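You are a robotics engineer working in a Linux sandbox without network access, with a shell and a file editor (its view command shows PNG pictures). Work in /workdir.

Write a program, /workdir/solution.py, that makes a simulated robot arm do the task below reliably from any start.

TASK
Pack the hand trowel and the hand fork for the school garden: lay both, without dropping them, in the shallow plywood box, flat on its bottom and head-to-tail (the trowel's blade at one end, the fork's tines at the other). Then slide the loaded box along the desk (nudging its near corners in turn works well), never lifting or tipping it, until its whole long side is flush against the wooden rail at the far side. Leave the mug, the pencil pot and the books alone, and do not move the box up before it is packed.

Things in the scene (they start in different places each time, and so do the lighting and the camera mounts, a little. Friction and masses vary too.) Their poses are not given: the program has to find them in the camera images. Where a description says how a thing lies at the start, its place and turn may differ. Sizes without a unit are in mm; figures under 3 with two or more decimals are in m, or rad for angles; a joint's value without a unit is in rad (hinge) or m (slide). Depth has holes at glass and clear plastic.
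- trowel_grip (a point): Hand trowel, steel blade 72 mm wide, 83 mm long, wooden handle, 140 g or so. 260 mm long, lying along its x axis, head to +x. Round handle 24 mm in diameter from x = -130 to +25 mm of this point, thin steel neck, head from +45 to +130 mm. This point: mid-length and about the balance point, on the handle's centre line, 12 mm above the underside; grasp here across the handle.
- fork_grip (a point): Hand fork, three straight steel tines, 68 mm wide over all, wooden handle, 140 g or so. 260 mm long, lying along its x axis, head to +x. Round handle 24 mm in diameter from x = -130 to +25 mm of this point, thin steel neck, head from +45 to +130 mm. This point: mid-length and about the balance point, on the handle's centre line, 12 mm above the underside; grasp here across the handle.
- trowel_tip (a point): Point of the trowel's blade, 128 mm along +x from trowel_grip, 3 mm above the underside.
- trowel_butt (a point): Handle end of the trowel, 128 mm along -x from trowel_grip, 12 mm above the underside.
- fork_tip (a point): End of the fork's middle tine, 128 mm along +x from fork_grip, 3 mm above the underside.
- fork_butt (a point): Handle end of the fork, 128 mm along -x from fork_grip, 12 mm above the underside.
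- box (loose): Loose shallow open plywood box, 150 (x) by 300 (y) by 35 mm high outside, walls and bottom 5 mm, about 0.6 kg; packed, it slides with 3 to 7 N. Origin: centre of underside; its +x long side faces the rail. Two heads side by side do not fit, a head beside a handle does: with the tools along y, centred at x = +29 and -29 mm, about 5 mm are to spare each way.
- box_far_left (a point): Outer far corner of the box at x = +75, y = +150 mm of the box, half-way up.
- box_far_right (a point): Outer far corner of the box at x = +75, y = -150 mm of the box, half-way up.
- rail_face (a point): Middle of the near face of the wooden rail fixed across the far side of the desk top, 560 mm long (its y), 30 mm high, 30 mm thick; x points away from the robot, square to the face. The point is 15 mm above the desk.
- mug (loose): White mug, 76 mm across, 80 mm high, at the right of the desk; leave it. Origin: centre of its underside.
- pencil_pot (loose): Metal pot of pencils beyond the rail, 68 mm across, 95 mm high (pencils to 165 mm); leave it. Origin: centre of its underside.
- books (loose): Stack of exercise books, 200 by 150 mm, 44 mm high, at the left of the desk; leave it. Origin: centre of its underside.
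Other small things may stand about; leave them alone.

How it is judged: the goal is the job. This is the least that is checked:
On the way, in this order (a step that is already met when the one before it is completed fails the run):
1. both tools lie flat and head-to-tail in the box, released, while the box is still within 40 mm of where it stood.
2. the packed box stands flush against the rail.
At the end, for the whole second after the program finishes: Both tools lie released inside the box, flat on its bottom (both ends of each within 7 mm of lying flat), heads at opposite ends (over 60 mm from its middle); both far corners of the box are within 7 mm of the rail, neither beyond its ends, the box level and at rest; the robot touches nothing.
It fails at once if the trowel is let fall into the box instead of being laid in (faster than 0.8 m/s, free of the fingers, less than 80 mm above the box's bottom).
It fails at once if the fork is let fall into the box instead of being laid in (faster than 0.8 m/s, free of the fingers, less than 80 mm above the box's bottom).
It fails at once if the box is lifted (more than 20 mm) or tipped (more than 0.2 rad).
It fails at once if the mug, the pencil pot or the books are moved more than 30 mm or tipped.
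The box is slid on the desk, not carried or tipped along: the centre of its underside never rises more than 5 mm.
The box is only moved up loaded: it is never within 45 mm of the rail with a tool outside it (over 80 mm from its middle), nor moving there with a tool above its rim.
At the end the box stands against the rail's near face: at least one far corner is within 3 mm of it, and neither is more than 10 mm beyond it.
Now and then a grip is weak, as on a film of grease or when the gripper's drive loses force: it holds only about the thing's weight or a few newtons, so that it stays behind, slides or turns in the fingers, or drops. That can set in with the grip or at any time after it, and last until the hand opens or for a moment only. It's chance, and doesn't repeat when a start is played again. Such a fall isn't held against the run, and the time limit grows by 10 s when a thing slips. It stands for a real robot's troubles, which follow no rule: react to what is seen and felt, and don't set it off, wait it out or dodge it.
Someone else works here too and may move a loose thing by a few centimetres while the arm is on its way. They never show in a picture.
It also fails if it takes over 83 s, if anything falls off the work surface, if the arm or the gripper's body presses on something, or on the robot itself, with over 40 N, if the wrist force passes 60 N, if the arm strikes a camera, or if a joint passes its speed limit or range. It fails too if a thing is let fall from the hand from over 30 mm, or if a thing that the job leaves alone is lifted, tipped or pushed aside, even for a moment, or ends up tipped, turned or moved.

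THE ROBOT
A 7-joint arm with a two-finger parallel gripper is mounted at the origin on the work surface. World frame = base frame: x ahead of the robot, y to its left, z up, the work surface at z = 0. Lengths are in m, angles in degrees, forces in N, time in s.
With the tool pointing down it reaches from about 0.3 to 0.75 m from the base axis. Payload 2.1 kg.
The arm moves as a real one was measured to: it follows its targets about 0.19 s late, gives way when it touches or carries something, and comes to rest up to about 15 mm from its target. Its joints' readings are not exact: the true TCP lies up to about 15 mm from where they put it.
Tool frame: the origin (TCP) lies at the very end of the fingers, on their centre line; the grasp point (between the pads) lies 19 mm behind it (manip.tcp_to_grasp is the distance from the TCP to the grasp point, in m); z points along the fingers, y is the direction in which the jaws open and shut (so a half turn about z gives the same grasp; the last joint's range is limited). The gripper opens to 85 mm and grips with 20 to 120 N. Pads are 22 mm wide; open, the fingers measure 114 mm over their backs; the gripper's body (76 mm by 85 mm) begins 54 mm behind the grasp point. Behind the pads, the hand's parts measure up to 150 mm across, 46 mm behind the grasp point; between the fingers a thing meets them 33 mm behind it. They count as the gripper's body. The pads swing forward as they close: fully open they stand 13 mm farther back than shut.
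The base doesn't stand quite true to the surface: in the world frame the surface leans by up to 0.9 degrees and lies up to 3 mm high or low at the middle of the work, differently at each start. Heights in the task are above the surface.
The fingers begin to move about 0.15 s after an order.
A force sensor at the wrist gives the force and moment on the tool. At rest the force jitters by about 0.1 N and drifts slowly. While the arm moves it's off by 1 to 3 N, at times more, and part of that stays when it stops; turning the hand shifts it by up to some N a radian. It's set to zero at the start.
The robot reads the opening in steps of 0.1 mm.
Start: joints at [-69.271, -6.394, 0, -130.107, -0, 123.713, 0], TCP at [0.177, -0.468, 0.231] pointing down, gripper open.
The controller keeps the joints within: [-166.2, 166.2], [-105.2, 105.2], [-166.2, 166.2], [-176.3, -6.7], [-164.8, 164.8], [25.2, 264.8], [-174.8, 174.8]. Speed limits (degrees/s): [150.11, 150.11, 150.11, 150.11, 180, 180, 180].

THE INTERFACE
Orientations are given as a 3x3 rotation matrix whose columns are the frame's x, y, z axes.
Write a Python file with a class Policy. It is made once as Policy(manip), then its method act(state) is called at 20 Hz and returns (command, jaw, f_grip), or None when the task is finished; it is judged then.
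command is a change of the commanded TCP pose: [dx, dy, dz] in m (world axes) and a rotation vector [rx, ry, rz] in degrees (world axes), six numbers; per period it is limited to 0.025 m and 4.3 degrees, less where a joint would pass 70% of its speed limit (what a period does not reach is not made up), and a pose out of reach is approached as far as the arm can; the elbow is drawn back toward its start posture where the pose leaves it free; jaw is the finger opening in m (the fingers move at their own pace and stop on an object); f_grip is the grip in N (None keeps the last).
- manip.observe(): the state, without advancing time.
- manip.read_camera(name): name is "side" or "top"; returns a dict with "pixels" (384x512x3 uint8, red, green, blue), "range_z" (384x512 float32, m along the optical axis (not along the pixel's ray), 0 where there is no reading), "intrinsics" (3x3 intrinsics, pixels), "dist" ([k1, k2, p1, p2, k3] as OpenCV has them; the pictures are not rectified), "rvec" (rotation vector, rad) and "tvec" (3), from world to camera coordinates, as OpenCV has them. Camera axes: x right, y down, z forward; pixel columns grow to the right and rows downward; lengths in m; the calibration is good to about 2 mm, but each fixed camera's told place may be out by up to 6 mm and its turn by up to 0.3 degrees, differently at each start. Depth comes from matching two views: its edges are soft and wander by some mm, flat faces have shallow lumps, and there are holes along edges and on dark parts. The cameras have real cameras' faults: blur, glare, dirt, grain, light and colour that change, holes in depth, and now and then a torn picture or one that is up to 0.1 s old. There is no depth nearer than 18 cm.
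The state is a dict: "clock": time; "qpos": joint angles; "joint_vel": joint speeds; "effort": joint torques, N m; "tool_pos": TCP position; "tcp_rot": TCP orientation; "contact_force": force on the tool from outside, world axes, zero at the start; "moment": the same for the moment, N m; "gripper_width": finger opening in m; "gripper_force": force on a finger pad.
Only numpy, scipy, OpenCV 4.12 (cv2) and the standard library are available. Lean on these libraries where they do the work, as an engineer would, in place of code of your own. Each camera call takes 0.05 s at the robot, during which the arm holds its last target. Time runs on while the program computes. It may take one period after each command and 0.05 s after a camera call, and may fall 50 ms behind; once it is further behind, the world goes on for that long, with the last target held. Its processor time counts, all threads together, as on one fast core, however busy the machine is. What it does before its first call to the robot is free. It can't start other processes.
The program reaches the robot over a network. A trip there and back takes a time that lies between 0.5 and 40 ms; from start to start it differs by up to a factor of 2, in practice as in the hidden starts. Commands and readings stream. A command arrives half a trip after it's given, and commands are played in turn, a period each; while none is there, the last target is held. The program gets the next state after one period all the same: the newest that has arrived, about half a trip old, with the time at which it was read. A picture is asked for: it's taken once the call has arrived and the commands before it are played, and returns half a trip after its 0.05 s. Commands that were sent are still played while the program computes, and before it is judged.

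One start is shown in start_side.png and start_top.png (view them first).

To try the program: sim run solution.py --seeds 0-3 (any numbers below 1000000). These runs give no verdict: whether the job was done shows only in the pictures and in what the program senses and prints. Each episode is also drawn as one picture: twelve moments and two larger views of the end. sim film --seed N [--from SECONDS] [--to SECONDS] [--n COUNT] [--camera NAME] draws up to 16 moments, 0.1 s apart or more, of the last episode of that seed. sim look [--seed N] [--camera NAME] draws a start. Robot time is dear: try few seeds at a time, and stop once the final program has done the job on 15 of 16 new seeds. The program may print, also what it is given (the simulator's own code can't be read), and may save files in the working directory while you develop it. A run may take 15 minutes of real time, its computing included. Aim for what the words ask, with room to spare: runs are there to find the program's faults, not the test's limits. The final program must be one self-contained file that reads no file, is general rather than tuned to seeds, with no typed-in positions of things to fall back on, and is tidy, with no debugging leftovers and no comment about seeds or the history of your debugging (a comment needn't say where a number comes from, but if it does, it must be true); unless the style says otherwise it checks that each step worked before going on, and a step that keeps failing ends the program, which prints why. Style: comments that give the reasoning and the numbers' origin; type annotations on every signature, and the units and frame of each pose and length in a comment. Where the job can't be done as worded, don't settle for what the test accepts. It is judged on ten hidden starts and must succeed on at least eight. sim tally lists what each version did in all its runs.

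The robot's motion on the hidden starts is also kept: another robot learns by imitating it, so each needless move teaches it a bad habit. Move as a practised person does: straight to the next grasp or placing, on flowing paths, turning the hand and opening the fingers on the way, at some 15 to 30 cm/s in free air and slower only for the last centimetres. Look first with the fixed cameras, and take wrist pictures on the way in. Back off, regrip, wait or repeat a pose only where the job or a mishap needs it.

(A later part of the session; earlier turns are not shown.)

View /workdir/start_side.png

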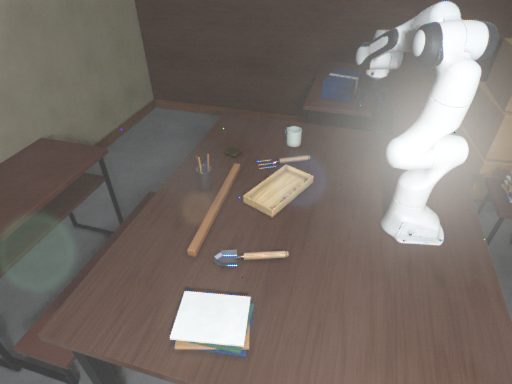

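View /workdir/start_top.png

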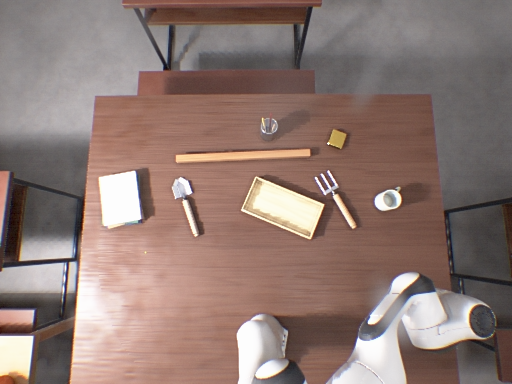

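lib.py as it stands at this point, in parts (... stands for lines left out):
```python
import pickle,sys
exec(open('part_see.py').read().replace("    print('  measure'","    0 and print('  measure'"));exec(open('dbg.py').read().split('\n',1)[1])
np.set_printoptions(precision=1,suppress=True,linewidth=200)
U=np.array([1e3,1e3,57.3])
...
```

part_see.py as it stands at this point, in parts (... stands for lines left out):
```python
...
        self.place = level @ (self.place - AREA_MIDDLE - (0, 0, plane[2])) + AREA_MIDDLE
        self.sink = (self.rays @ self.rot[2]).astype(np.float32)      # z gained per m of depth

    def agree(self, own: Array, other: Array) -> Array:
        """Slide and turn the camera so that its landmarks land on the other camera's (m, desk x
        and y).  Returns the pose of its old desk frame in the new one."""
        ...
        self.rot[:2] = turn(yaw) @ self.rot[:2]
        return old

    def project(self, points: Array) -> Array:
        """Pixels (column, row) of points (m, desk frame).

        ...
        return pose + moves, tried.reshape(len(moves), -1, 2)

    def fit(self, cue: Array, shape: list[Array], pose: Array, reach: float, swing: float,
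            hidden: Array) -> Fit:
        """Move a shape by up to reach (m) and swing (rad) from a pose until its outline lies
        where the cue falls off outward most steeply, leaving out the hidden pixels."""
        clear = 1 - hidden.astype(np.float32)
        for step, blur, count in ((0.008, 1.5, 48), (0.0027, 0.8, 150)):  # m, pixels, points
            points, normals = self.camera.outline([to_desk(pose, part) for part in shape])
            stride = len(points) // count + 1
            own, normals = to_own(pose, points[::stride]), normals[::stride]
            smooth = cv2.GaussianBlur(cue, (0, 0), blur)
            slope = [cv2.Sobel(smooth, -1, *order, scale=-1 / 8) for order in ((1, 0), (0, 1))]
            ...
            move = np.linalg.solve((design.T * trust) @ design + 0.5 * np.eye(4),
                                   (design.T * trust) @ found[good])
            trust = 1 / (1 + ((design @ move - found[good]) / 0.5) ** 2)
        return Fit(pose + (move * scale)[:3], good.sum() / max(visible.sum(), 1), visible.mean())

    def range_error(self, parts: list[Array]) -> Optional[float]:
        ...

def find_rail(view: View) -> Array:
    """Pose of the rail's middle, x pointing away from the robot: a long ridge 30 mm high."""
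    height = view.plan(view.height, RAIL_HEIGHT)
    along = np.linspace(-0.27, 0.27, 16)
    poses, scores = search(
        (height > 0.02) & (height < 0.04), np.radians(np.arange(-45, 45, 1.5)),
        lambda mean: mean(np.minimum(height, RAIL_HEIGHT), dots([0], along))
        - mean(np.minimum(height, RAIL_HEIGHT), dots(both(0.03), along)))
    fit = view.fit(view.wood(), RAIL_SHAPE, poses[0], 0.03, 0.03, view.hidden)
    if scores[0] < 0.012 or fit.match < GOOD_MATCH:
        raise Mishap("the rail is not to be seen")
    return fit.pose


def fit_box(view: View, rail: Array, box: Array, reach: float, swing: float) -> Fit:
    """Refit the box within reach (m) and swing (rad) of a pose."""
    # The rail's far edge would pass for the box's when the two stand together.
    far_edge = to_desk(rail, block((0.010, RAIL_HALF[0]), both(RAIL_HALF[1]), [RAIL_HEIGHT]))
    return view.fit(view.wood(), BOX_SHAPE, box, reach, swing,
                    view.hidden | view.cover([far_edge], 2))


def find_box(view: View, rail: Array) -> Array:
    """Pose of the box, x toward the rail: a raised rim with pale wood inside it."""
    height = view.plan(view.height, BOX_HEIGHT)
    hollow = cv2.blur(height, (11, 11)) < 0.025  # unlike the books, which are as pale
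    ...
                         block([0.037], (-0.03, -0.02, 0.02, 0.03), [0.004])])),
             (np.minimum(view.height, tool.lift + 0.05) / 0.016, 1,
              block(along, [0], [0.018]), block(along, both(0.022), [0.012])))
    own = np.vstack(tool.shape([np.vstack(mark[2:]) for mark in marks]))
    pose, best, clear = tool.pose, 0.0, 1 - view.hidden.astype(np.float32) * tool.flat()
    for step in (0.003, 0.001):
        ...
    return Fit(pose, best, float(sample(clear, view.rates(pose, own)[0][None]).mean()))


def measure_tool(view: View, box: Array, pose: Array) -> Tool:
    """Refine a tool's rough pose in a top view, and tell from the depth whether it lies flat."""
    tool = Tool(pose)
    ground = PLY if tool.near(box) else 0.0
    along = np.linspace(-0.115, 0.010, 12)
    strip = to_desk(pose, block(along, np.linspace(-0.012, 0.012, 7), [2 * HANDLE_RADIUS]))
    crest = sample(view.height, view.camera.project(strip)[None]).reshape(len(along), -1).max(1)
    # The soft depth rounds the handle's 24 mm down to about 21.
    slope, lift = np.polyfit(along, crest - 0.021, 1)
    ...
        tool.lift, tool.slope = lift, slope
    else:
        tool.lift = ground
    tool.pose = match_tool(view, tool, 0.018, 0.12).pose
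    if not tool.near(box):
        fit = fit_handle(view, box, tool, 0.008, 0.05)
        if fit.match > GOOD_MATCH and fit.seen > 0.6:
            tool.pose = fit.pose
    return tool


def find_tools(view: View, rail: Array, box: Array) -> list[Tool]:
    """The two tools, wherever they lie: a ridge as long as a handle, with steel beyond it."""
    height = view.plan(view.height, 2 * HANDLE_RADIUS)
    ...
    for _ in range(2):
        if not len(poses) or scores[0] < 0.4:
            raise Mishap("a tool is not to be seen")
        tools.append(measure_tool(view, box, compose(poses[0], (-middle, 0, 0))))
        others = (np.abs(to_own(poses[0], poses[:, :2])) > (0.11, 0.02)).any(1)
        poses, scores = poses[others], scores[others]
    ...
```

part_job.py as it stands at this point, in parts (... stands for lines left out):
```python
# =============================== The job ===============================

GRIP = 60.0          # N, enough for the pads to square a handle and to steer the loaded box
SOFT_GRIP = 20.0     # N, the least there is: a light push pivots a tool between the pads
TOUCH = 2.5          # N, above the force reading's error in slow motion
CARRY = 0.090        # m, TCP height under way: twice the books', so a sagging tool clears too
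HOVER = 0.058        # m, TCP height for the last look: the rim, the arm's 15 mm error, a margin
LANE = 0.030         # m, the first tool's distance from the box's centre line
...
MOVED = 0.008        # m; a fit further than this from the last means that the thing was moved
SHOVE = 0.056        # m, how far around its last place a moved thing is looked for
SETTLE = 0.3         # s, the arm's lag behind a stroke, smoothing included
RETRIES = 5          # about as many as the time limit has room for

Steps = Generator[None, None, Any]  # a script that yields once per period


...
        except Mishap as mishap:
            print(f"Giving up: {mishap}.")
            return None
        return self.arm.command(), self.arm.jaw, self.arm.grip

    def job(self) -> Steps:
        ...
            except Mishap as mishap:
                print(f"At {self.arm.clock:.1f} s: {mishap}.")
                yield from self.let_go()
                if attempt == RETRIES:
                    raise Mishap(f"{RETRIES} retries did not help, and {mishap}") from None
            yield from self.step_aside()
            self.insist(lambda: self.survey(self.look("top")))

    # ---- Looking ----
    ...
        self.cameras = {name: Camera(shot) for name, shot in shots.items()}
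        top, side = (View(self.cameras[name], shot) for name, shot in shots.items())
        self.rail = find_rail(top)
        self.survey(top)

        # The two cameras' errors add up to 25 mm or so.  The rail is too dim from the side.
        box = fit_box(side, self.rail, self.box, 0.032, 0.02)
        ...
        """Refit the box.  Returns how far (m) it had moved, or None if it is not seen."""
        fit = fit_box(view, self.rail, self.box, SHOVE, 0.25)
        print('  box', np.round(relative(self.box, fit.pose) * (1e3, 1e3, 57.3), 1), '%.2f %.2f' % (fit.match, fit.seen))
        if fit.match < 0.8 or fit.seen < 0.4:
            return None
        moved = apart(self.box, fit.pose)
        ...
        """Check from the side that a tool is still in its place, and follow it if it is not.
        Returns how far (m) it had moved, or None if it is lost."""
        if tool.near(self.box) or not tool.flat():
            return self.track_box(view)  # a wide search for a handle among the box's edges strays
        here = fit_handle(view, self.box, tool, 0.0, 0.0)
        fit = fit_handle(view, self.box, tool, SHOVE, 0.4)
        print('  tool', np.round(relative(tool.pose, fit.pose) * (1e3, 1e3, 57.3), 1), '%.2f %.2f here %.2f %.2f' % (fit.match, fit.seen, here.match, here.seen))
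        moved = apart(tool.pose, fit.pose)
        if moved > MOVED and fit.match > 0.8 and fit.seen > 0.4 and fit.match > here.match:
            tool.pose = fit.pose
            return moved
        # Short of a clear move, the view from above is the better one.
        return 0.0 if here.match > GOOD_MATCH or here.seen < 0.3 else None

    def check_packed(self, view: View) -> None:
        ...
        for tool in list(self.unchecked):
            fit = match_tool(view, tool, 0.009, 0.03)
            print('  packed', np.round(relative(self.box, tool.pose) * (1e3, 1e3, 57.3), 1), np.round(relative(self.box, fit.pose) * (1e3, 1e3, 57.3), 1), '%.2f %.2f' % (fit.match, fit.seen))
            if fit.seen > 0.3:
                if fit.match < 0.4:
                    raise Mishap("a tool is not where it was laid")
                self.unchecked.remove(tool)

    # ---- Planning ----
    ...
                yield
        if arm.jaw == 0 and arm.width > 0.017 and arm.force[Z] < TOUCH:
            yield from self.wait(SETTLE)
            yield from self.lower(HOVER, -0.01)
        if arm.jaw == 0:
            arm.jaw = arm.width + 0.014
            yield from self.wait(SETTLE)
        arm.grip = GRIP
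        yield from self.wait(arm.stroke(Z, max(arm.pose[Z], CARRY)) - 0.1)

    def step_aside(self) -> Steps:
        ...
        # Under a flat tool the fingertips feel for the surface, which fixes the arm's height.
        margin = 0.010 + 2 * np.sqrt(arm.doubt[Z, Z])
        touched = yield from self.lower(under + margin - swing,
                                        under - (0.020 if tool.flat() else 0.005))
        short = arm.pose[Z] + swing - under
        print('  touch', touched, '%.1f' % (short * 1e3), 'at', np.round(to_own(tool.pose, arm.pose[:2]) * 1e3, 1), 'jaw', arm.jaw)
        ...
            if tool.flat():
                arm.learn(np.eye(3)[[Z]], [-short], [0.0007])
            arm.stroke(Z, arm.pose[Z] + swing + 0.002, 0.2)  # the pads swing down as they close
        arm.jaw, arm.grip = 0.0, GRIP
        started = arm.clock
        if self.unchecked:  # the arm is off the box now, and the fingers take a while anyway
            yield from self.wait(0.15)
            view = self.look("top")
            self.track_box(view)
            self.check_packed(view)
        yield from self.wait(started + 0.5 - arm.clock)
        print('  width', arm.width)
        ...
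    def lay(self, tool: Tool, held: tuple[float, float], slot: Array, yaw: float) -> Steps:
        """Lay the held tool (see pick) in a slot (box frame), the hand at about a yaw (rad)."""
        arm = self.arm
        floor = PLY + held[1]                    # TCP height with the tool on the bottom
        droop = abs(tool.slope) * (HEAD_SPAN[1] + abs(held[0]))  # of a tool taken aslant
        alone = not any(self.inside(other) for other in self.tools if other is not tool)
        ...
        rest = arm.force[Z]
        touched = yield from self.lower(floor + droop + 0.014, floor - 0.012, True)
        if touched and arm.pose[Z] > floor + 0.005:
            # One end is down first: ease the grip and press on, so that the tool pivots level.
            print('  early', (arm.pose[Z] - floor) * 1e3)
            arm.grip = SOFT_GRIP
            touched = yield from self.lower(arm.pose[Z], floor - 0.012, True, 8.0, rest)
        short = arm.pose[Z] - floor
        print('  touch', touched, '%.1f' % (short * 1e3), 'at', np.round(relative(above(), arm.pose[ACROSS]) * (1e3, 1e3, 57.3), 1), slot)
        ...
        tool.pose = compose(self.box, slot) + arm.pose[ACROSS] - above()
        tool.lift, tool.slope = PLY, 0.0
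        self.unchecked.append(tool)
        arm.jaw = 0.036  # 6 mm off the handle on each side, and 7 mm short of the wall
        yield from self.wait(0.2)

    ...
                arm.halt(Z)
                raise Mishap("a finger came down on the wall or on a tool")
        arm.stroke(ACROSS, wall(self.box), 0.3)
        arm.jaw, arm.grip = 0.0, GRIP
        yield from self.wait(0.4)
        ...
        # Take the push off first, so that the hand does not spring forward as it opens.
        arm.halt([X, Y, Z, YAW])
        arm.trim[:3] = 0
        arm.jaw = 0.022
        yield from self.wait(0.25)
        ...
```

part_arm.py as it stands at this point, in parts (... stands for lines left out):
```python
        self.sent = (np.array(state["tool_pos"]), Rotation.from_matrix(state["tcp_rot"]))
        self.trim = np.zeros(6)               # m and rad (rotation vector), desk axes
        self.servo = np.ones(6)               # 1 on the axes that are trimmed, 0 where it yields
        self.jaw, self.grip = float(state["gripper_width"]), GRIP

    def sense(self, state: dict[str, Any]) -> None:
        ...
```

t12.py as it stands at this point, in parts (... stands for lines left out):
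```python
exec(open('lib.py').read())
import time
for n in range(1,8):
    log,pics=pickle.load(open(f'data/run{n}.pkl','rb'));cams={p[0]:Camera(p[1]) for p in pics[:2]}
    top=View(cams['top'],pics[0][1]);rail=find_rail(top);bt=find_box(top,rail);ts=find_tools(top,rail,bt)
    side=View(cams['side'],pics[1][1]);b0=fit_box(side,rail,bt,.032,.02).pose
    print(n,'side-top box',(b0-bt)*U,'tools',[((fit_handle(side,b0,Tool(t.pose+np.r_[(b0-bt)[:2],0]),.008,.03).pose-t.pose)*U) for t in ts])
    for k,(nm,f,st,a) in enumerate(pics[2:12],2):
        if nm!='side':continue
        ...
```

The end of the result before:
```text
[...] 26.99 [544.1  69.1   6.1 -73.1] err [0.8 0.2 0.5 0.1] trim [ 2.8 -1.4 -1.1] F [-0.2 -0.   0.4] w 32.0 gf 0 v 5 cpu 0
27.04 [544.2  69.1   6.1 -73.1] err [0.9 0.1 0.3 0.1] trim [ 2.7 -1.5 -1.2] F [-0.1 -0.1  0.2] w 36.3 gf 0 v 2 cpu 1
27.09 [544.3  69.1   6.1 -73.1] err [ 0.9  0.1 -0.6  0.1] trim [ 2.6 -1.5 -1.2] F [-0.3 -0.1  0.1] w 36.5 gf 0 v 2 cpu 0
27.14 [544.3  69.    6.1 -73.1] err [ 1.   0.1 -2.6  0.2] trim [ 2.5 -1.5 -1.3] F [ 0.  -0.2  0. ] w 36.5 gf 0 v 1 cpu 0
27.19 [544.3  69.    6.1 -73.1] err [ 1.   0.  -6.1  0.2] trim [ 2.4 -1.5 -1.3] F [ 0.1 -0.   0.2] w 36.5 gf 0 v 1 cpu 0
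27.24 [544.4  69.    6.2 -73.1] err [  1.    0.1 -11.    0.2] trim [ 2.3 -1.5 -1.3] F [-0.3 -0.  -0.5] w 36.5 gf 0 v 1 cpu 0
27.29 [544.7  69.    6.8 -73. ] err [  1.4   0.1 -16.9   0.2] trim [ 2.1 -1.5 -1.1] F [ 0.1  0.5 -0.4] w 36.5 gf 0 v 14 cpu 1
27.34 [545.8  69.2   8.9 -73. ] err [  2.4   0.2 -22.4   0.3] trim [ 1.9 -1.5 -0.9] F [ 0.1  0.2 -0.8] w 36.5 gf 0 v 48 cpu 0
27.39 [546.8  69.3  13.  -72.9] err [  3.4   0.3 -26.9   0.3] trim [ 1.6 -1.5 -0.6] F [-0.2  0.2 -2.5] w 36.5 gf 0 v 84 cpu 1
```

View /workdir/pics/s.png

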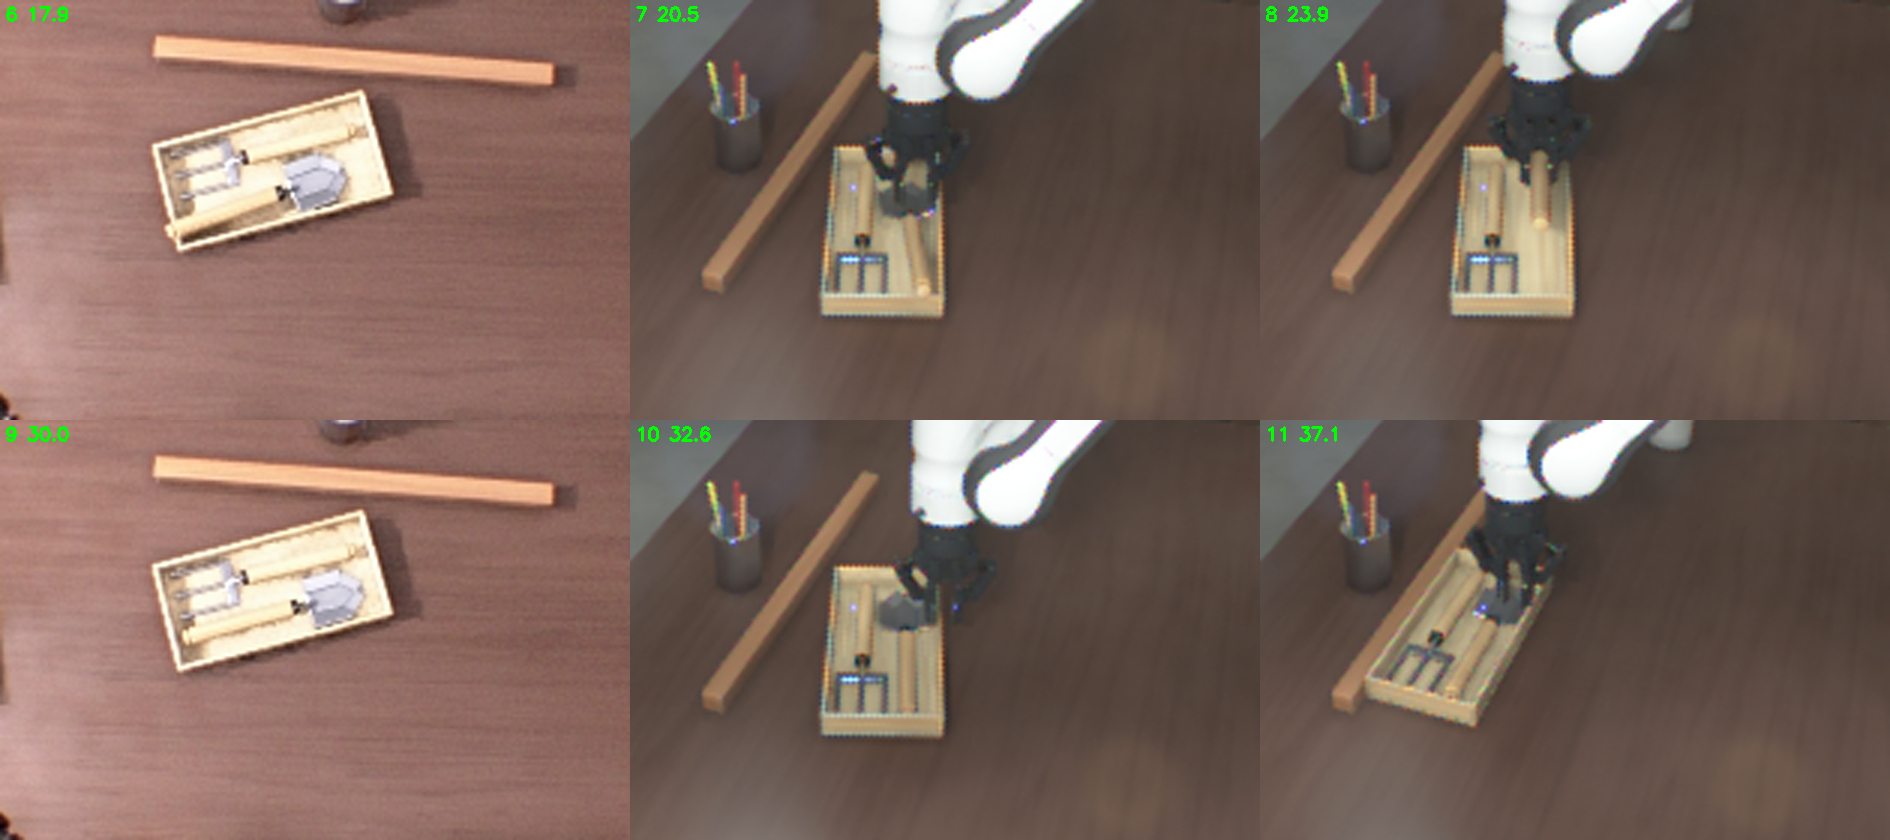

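```bash
cd /workdir; python - <<'E'
def rep(s,a,b):
    assert a in s,a
    return s.replace(a,b)
s=open('part_see.py').read()
a=s.index("    def agree(");b=s.index("    def project(");s=s[:a]+s[b:]
s=rep(s,'''            hidden: Array) -> Fit:
        """Move a shape by up to reach (m) and swing (rad) from a pose until its outline lies
        where the cue falls off outward most steeply, leaving out the hidden pixels."""
''','''            hidden: Array, lit: Optional[Array] = None) -> Fit:
        """Move a shape by up to reach (m) and swing (rad) from a pose until its outline lies
        where the cue falls off outward most steeply, leaving out the hidden pixels.

        lit is the shape's top face.  Its outline counts as well, because the edge is there and
        not at the foot when a side is in shade.
        """
''')
s=rep(s,'''            stride = len(points) // count + 1
''','''            outer = len(points)
            if lit is not None:
                face = self.camera.outline([to_desk(pose, lit)])
                points, normals = np.vstack([points, face[0]]), np.vstack([normals, face[1]])
            stride = len(points) // count + 1
''')
s=rep(s,"((0.008, 1.5, 48), (0.0027, 0.8, 150))","((0.008, 1.5, 64), (0.0027, 0.8, 220))")
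s=rep(s,'''        return Fit(pose + (move * scale)[:3], good.sum() / max(visible.sum(), 1), visible.mean())''','''        counted = np.arange(len(own)) * stride < outer
        return Fit(pose + (move * scale)[:3], good[counted].sum() / max(visible[counted].sum(), 1),
                   visible[counted].mean())''')
s=rep(s,"view.hidden | view.cover([far_edge], 2))","view.hidden | view.cover([far_edge], 2), BOX_SHAPE[0][1::2])")
s=rep(s,'''    fit = view.fit(view.wood(), RAIL_SHAPE, poses[0], 0.03, 0.03, view.hidden)
''','''    cue = view.wood() + 15 * np.minimum(view.height, TALL)  # depth carries it through glare
    fit = view.fit(cue, RAIL_SHAPE, poses[0], 0.03, 0.03, view.hidden, RAIL_SHAPE[0][1::2])
''')
a=s.index("    own = np.vstack(tool.shape([np.vstack(mark");b=s.index("def measure_tool")
s=s[:a]+'''    pose, parts, weights = tool.pose, [], []
    for cue, weight, on, beside in marks:
        own = tool.shape([np.vstack([on, beside])])[0]
        sign = np.repeat((1, -1), (len(on), len(beside)))
        if tool.flat():  # a propped tool may itself be tall enough to count as hiding something
            sign = sign * (sample(view.hidden, view.rates(pose, own)[0][None])[0] == 0)
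        if np.sum(sign > 0) >= len(on) / 2 and np.sum(sign < 0) >= len(beside) / 2:
            contrast = sign / np.where(sign > 0, np.sum(sign > 0), np.sum(sign < 0))
            parts.append((cv2.GaussianBlur(cue, (0, 0), 0.6), own, weight * contrast))
            weights.append(weight)
    if not parts:
        return Fit(pose, 0.0, 0.0)
    ends = np.cumsum([len(own) for _, own, _ in parts])
    for step in (0.003, 0.001):
        poses, tried = view.spread(pose, np.vstack([part[1] for part in parts]), reach, swing, step)
        score = sum(sample(cue, tried[:, end - len(own):end]) @ contrast
                    for (cue, own, contrast), end in zip(parts, ends))
        pose, reach, swing = poses[np.argmax(score)], step, 0.03
    return Fit(pose, score.max() / sum(weights), sum(weights) / sum(mark[1] for mark in marks))


'''+s[b:]
s=rep(s,'''def measure_tool(view: View, box: Array, pose: Array) -> Tool:
    """Refine a tool's rough pose in a top view, and tell from the depth whether it lies flat."""
    tool = Tool(pose)
    ground = PLY if tool.near(box) else 0.0
''','''def measure_tool(top: View, side: View, box: Array, pose: Array) -> Tool:
    """Refine a tool's rough pose, and tell from the top view's depth whether it lies flat."""
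    def evidence(guess: Array) -> float:
        tool = Tool(guess, ground)
        return sum(fit.match * fit.seen
                   for fit in (match_tool(view, tool, 0.015, 0.06) for view in (top, side)))

    # Glare can white the head out from above, so both cameras say which end it is on.
    ground = PLY if Tool(pose).near(box) else 0.0
    pose = max(pose, compose(pose, (sum(HANDLE_SPAN), 0, np.pi)), key=evidence)
    print('  ends', round(evidence(pose), 2), round(evidence(compose(pose, (sum(HANDLE_SPAN), 0, np.pi))), 2))
    tool = Tool(pose)
''')
s=rep(s,"sample(view.height, view.camera.project(strip)[None])","sample(top.height, top.camera.project(strip)[None])")
s=rep(s,'''    tool.pose = match_tool(view, tool, 0.018, 0.12).pose
    if not tool.near(box):
        fit = fit_handle(view, box, tool, 0.008, 0.05)
        if fit.match > GOOD_MATCH and fit.seen > 0.6:
            tool.pose = fit.pose
''','''    tool.pose = match_tool(top, tool, 0.018, 0.12).pose
    if not tool.near(box):  # on the desk the outline is sharper, in whichever view has more of it
        fit = max((fit_handle(view, box, tool, 0.008, 0.05) for view in (top, side)),
                  key=lambda fit: fit.match * fit.seen)
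        if fit.match * fit.seen > GOOD_MATCH:
            tool.pose = fit.pose
''')
a=s.index("def find_tools");t=s[a:]
t=t.replace("view: View, rail","top: View, side: View, rail").replace("view.plan(view.","top.plan(top.").replace("measure_tool(view,","measure_tool(top, side,")
s=s[:a]+t
open('part_see.py','w').write(s)

s=open('part_job.py').read()
a=s.index("        self.survey(top)\n");b=s.index("    def look(")
s=s[:a]+'''        above = find_box(top, self.rail)
        # The cameras disagree by up to 25 mm, but by too little in yaw for the box to measure.
        beside = fit_box(side, self.rail, above, 0.032, 0.02)
        if beside.match < GOOD_MATCH:
            raise Mishap("the side camera does not show the box")
        shift = np.r_[beside.pose[:2] - above[:2], 0]
        top.camera.place += shift
        self.rail, self.box = self.rail + shift, beside.pose
        self.tools = find_tools(top, side, self.rail, self.box)
        self.arm = Arm(self.manip.observe(),
                       levelling(top.camera.desk_normal + side.camera.desk_normal))

    def survey(self) -> None:
        """Find the box and both tools afresh; the arm must be out of the top camera's way."""
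        top, side = self.look("top"), self.look("side")
        self.box = find_box(top, self.rail)
        self.tools = find_tools(top, side, self.rail, self.box)
        self.unchecked = []

'''+s[b:]
s=rep(s,'''lambda: self.survey(self.look("top"))''','self.survey')
s=rep(s,"if fit.match < 0.8 or fit.seen < 0.4:","if fit.match < GOOD_MATCH or fit.seen < 0.3:")
s=rep(s,'''        moved = apart(tool.pose, fit.pose)
        if moved > MOVED and fit.match > 0.8 and fit.seen > 0.4 and fit.match > here.match:
            tool.pose = fit.pose
            return moved
        # Short of a clear move, the view from above is the better one.
''','''        # A half-hidden handle fits loosely, so it is only believed if it has clearly moved.
        if fit.match > 0.8 and fit.seen > (0.35 if fit.match > here.match + 0.1 else 0.7):
            moved, tool.pose = np.linalg.norm(fit.pose[:2] - tool.pose[:2]), fit.pose
            return moved
''')
s=rep(s,'''            if fit.seen > 0.3:
                if fit.match < 0.4:
                    raise Mishap("a tool is not where it was laid")
''','''            if fit.seen > 0 and fit.match < 0.35:  # a tool gives about 1, bare plywood under 0.3
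                raise Mishap("a tool is not where it was laid")
            if fit.seen > 0:
''')
s=rep(s,'''            self.track_box(view)
            self.check_packed(view)
''','''            if apart(self.box, fit_box(view, self.rail, self.box, SHOVE, 0.25).pose) < 2 * MOVED:
                self.check_packed(view)  # if the box has been moved, a later look does it
''')
s=rep(s,"SOFT_GRIP = 20.0     # N, the least there is: a light push pivots a tool between the pads\n","")
s=rep(s,"CARRY = 0.090","PRESS = 8.0          # N on one end of a held tool, which pivots it between the pads\nCARRY = 0.090")
s=rep(s,"""            # One end is down first: ease the grip and press on, so that the tool pivots level.
""","""            # One end is down first: press on, so that the tool pivots level.
""")
s=rep(s,"            arm.grip = SOFT_GRIP\n","")
s=rep(s,"True, 8.0, rest)","True, PRESS, rest)")
s=rep(s,"yield from self.lower(HOVER, -0.01)","yield from self.lower(HOVER, -0.01, force=PRESS)")
s=rep(s,"        arm.grip = GRIP\n","")
s=s.replace("arm.jaw, arm.grip = 0.0, GRIP","arm.jaw = 0.0").replace("self.arm.jaw, self.arm.grip","self.arm.jaw, GRIP")
s=rep(s,"under - (0.020 if tool.flat() else 0.005))","under - 0.020 if tool.flat() else under + 0.003)")
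s=rep(s,"floor = PLY + held[1]                    # TCP height with the tool on the bottom","floor = PLY + max(held[1], 0.0)          # TCP height with the tool on the bottom")
s=rep(s,'''                if attempt == RETRIES:
                    raise Mishap(f"{RETRIES} retries did not help, and {mishap}") from None
''','''                if attempt == RETRIES or self.arm.clock > LAST_START:
                    raise Mishap(f"after {attempt} retries, {mishap}") from None
''')
s=rep(s,"RETRIES = 5          # about as many as the time limit has room for\n","RETRIES = 5\nLAST_START = 66.0    # s; a retry that begins later would not fit in the 83 s\n")
open('part_job.py','w').write(s)
s=open('part_arm.py').read()
s=rep(s,'self.jaw, self.grip = float(state["gripper_width"]), GRIP','self.jaw = float(state["gripper_width"])  # m, the opening that is asked for')
open('part_arm.py','w').write(s)
E
cat > t12.py <<'E'
exec(open('lib.py').read())
import time,glob
files=[f'data/run{n}.pkl' for n in map(int,sys.argv[1:])]
for fn in files:
    log,pics=pickle.load(open(fn,'rb'));cams={p[0]:Camera(p[1]) for p in pics[:2]}
    top=View(cams['top'],pics[0][1]);rail=find_rail(top);bt=find_box(top,rail)
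    side=View(cams['side'],pics[1][1]);f0=fit_box(side,rail,bt,.032,.02);b0=f0.pose;sh=np.r_[(b0-bt)[:2],0];top.camera.place+=sh;rail=rail+sh
    ts=find_tools(top,side,rail,b0)
    print(fn,'side-top box',(b0-bt)*U,'%.2f'%f0.match,'rail',(rail-pics[2][3]['rail'])*U)
    for k,(nm,f,st,a) in enumerate(pics[2:17],2):
        v=View(cams[nm],f);t=time.process_time();b=fit_box(v,rail,a['box'],.056,.25);t1=time.process_time()
        if b.seen>.3 and (nm=='top' or abs(st['tool_pos'][1])<.2): print('   ',k,nm,relative(b0,b.pose)*U,relative(rail,b.pose)*U,'%.2f %.2f'%(b.match,b.seen),'ms %.0f'%((t1-t)*1e3), ['%.2f/%.2f'%(x.match,x.seen) for x in [match_tool(v,Tool(*t),.009,.03) for t in a.get('tools',[]) if t[1]>0]])
E
python t12.py 1 4 5 6 7 8 9 10 11 | sed 's/array//g'
```

```text
  ends 1.26 1.05
  ends 1.37 0.77
data/run1.pkl side-top box [  6.6 -14.9  -0.8] 1.00 rail [-4.9  2.2  0.4]
    3 side [0.3 0.4 0.5] [-236.3  -49.2  -19.7] 0.99 0.73 ms 11 []
    5 top [0.2 0.1 0.8] [-236.4  -49.5  -19.5] 1.00 1.00 ms 10 []
    6 side [0.9 0.5 0.1] [-235.6  -49.4  -20.1] 1.00 0.75 ms 10 []
    7 side [ 0.3 29.4 -0.1] [-226.2  -22.   -20.3] 0.63 0.71 ms 10 []
    8 side [ 36.7  39.5 -13.2] [-188.5  -25.1  -33.5] 0.22 0.86 ms 10 []
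    9 top [-53.9  14.4  14.3] [-282.2  -17.3   -5.9] 0.25 1.00 ms 10 []
    10 side [143.3  54.1  20.4] [-83.5 -48.3   0.2] 0.93 0.45 ms 12 []
    11 side [142.3  53.8  20.8] [-84.5 -48.2   0.6] 0.91 0.48 ms 10 []
  ends 1.69 0.86
  ends 1.31 0.68
data/run4.pkl side-top box [2.1 0.5 0.1] 1.00 rail [-2.7  1.4 -0.1]
    3 side [0.3 0.5 0.1] [-148.3  -75.2   10.8] 1.00 0.75 ms 11 []
    5 top [ 0.2 -0.  -0.1] [-148.3  -75.7   10.6] 1.00 1.00 ms 9 ['0.96/1.00']
    6 side [ 0.2 35.9  0.3] [-155.   -40.4   11.1] 0.61 0.76 ms 10 ['1.21/0.75']
    7 side [0.5 0.3 0.1] [-148.   -75.3   10.9] 1.00 0.74 ms 10 ['1.20/0.50', '1.18/1.00']
    8 side [ 58.   -8.4 -10. ] [-89.9 -73.1   0.8] 1.00 0.46 ms 10 ['1.05/1.00', '1.06/1.00']
  ends 1.34 0.72
  ends 1.9 0.86
data/run5.pkl side-top box [ 3.5  0.6 -0.2] 1.00 rail [0.6 2.6 0.5]
    3 side [-0.2 -0.1 -0.1] [-236.3   86.2   -8.2] 1.00 0.70 ms 10 []
    5 top [-0.  -0.5  0.1] [-236.2   85.7   -8. ] 1.00 0.95 ms 9 ['0.98/1.00']
    6 side [ 0.1 29.2  0.1] [-231.9  115.2   -8. ] 0.65 0.78 ms 9 ['1.23/0.75']
    7 side [ 0.2 29.6  0.2] [-231.7  115.6   -7.9] 0.62 0.74 ms 10 ['1.01/1.00', '1.23/0.25']
    8 side [141.8  52.5   8. ] [-88.3 118.2  -0.1] 0.52 0.60 ms 11 ['0.98/1.00', '0.90/1.00']
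  ends 1.69 1.02
  ends 1.38 0.8
data/run6.pkl side-top box [ 1.2 -9.   0.6] 0.91 rail [-4.3 -0.2 -0.2]
    3 side [ 1.1 -0.1  0.2] [-120.2  103.4    0.1] 0.96 0.74 ms 10 []
    5 top [ 0.3 -0.5 -0.5] [-121.1  103.    -0.6] 1.00 1.00 ms 9 ['0.95/1.00']
    6 side [ 0.2 31.9  0.5] [-121.1  135.3    0.5] 0.66 0.77 ms 10 ['1.02/0.75']
    7 side [ 0.9 32.2  0. ] [-120.4  135.6   -0. ] 0.68 0.75 ms 10 ['1.14/0.25', '1.06/1.00']
    8 side [31.6 -8.1  1.3] [-89.8  95.3   1.2] 0.74 0.45 ms 10 ['1.09/1.00', '1.14/1.00']
  ends 1.06 0.71
  ends 1.4 1.09
data/run7.pkl side-top box [1.3 1.9 0.5] 1.00 rail [-4.6 -2.   0. ]
    3 side [-0.2  0.1 -0.4] [-203.7  -72.7  -20.4] 1.00 0.69 ms 10 []
    5 top [ 0.1  0.1 -0.5] [-203.4  -72.8  -20.5] 1.00 1.00 ms 10 ['0.85/1.00']
    7 side [ 0.5 -0.3 -0.3] [-203.1  -73.4  -20.3] 1.00 0.77 ms 9 ['1.40/0.25']
    8 side [ 0.6 27.2 -0.7] [-193.7  -47.6  -20.6] 0.63 0.69 ms 10 ['1.15/0.50', '0.84/0.75']
    9 side [108.2  42.3  21.2] [-87.4 -70.1   1.2] 0.93 0.48 ms 10 ['0.90/1.00', '0.94/1.00']
  ends 1.31 0.71
  ends 1.64 0.89
data/run8.pkl side-top box [-2.7 -0.7 -0.3] 1.00 rail [-1.3 -1.9 -0.1]
    4 top [-0.   0.   0.3] [-242.2  -76.2  -20.1] 1.00 1.00 ms 9 []
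    5 side [-0.4 -0.1 -0.2] [-242.6  -76.3  -20.5] 0.97 1.00 ms 10 []
    6 side [-0.6 -0.4 -0. ] [-243.   -76.4  -20.3] 1.00 0.68 ms 11 []
    8 top [ 0.4 -0.7  0.3] [-242.1  -77.   -20. ] 1.00 0.93 ms 10 ['1.03/1.00']
    9 side [ 0.3 -0.3  0. ] [-242.   -76.7  -20.3] 1.00 0.77 ms 10 ['0.94/0.50']
    10 side [ 0.5 29.2  0.2] [-231.6  -49.   -20.1] 0.63 0.69 ms 10 ['1.13/1.00', '0.90/0.25']
    11 side [142.2  56.   20.9] [-89.4 -73.1   0.6] 0.83 0.60 ms 10 ['0.96/1.00', '0.79/1.00']
  ends 1.25 0.73
  ends 1.46 0.9
data/run9.pkl side-top box [-3.9  4.7  0.4] 1.00 rail [-5.8 -0.2 -0.4]
    4 top [-0.4  0.5 -0.3] [-304.    75.9   24.9] 0.98 1.00 ms 10 []
    5 side [ 0.2 -0.2  0. ] [-303.2   75.5   25.3] 1.00 0.87 ms 10 ['1.18/1.00']
    6 side [ 0.3 -0.3  0.3] [-303.    75.5   25.6] 1.00 0.75 ms 9 ['0.53/1.00']
    7 top [-0.2 -0.1 -0.4] [-303.5   75.5   24.9] 1.00 1.00 ms 9 ['0.14/1.00']
    9 side [0.4 0.1 0.2] [-303.1   75.9   25.5] 1.00 0.72 ms 10 ['0.98/1.00']
    10 side [0.4 0.6 0.1] [-303.3   76.4   25.4] 1.00 0.81 ms 10 ['0.98/1.00', '1.05/1.00']
    11 side [200.4 -86.8 -22.8] [-85.2  82.8   2.5] 0.93 0.47 ms 10 ['1.10/1.00', '1.03/0.75']
  ends 1.23 0.83
  ends 1.56 0.77
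data/run10.pkl side-top box [-1.2  2.   0.4] 1.00 rail [-2.4  1.8  0. ]
    3 side [ 0.  -0.3 -0. ] [-164.   102.5   19.3] 1.00 0.74 ms 11 []
    5 top [ 0.3  0.1 -0.4] [-163.9  102.9   18.9] 1.00 1.00 ms 10 ['0.93/1.00']
    6 top [-0.   0.  -0.4] [-164.2  102.8   18.9] 1.00 0.96 ms 10 ['0.78/1.00']
    7 side [-0.1 -1.4 -0.1] [-163.8  101.4   19.2] 1.00 0.73 ms 10 ['1.14/1.00', '1.31/1.00']
    8 side [-0.3 -1.3 -0.3] [-164.   101.5   19. ] 1.00 0.74 ms 10 ['0.25/1.00', '1.35/1.00']
    9 top [ 0.   0.1 -0.5] [-164.2  102.9   18.8] 1.00 1.00 ms 10 ['0.90/1.00', '0.83/1.00']
    10 side [ 0.1 -0.9 -0.1] [-163.8  102.    19.2] 1.00 0.78 ms 10 ['1.09/1.00', '1.36/1.00']
    11 side [ 79.2  -2.8 -18.9] [-88.5 126.3   0.4] 0.45 0.48 ms 10 ['1.22/1.00', '0.95/1.00']
  ends 0.86 0.74
  ends 0.82 0.64
data/run11.pkl side-top box [14.4 -2.   0. ] 0.73 rail [-4.1  0.7 -0.2]
    3 side [-0.8 -1.1 -0.5] [-169.9   93.3  -10.4] 0.64 0.73 ms 10 []
    4 side [-0.4 -0.1 -0.5] [-169.3   94.2  -10.4] 0.65 0.73 ms 11 []
    6 top [ 0.7 -0.2 -0.1] [-168.3   93.8  -10. ] 0.95 1.00 ms 10 ['0.47/1.00']
    7 top [ 0.5  0.1 -0.1] [-168.4   94.2  -10. ] 0.82 1.00 ms 9 ['0.36/1.00']
    8 side [ 0.2 -1.2  0.3] [-169.    93.    -9.6] 0.73 0.76 ms 10 ['0.96/1.00', '0.66/0.75']
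    9 side [-0.1 30.1 -0.4] [-163.8  123.8  -10.3] 0.38 0.80 ms 10 ['0.07/1.00', '0.51/0.50']
    10 side [-0.1 30.  -0.4] [-163.9  123.8  -10.3] 0.38 0.80 ms 10 ['0.02/1.00', '0.50/0.50']
    11 side [-0.1 29.8 -0.4] [-163.9  123.6  -10.3] 0.38 0.79 ms 10 ['0.03/1.00', '0.50/0.50']
    12 side [-0.1 29.5 -0.3] [-164.   123.3  -10.2] 0.38 0.79 ms 10 ['0.05/1.00', '0.62/0.75']
    13 top [ 1.   0.7 -0.1] [-167.8   94.7  -10. ] 0.91 1.00 ms 9 ['0.35/1.00', '0.46/1.00']
    14 side [ 0.5 29.5  0. ] [-163.4  123.2   -9.9] 0.41 0.73 ms 10 ['0.98/0.50', '0.88/1.00']
    15 side [ 0.4 29.7 -0. ] [-163.4  123.4   -9.9] 0.41 0.73 ms 10 ['0.97/0.50', '0.82/1.00']
    16 side [ 0.3 29.8 -0. ] [-163.5  123.5   -9.9] 0.41 0.73 ms 10 ['0.99/0.50', '0.77/1.00']
```

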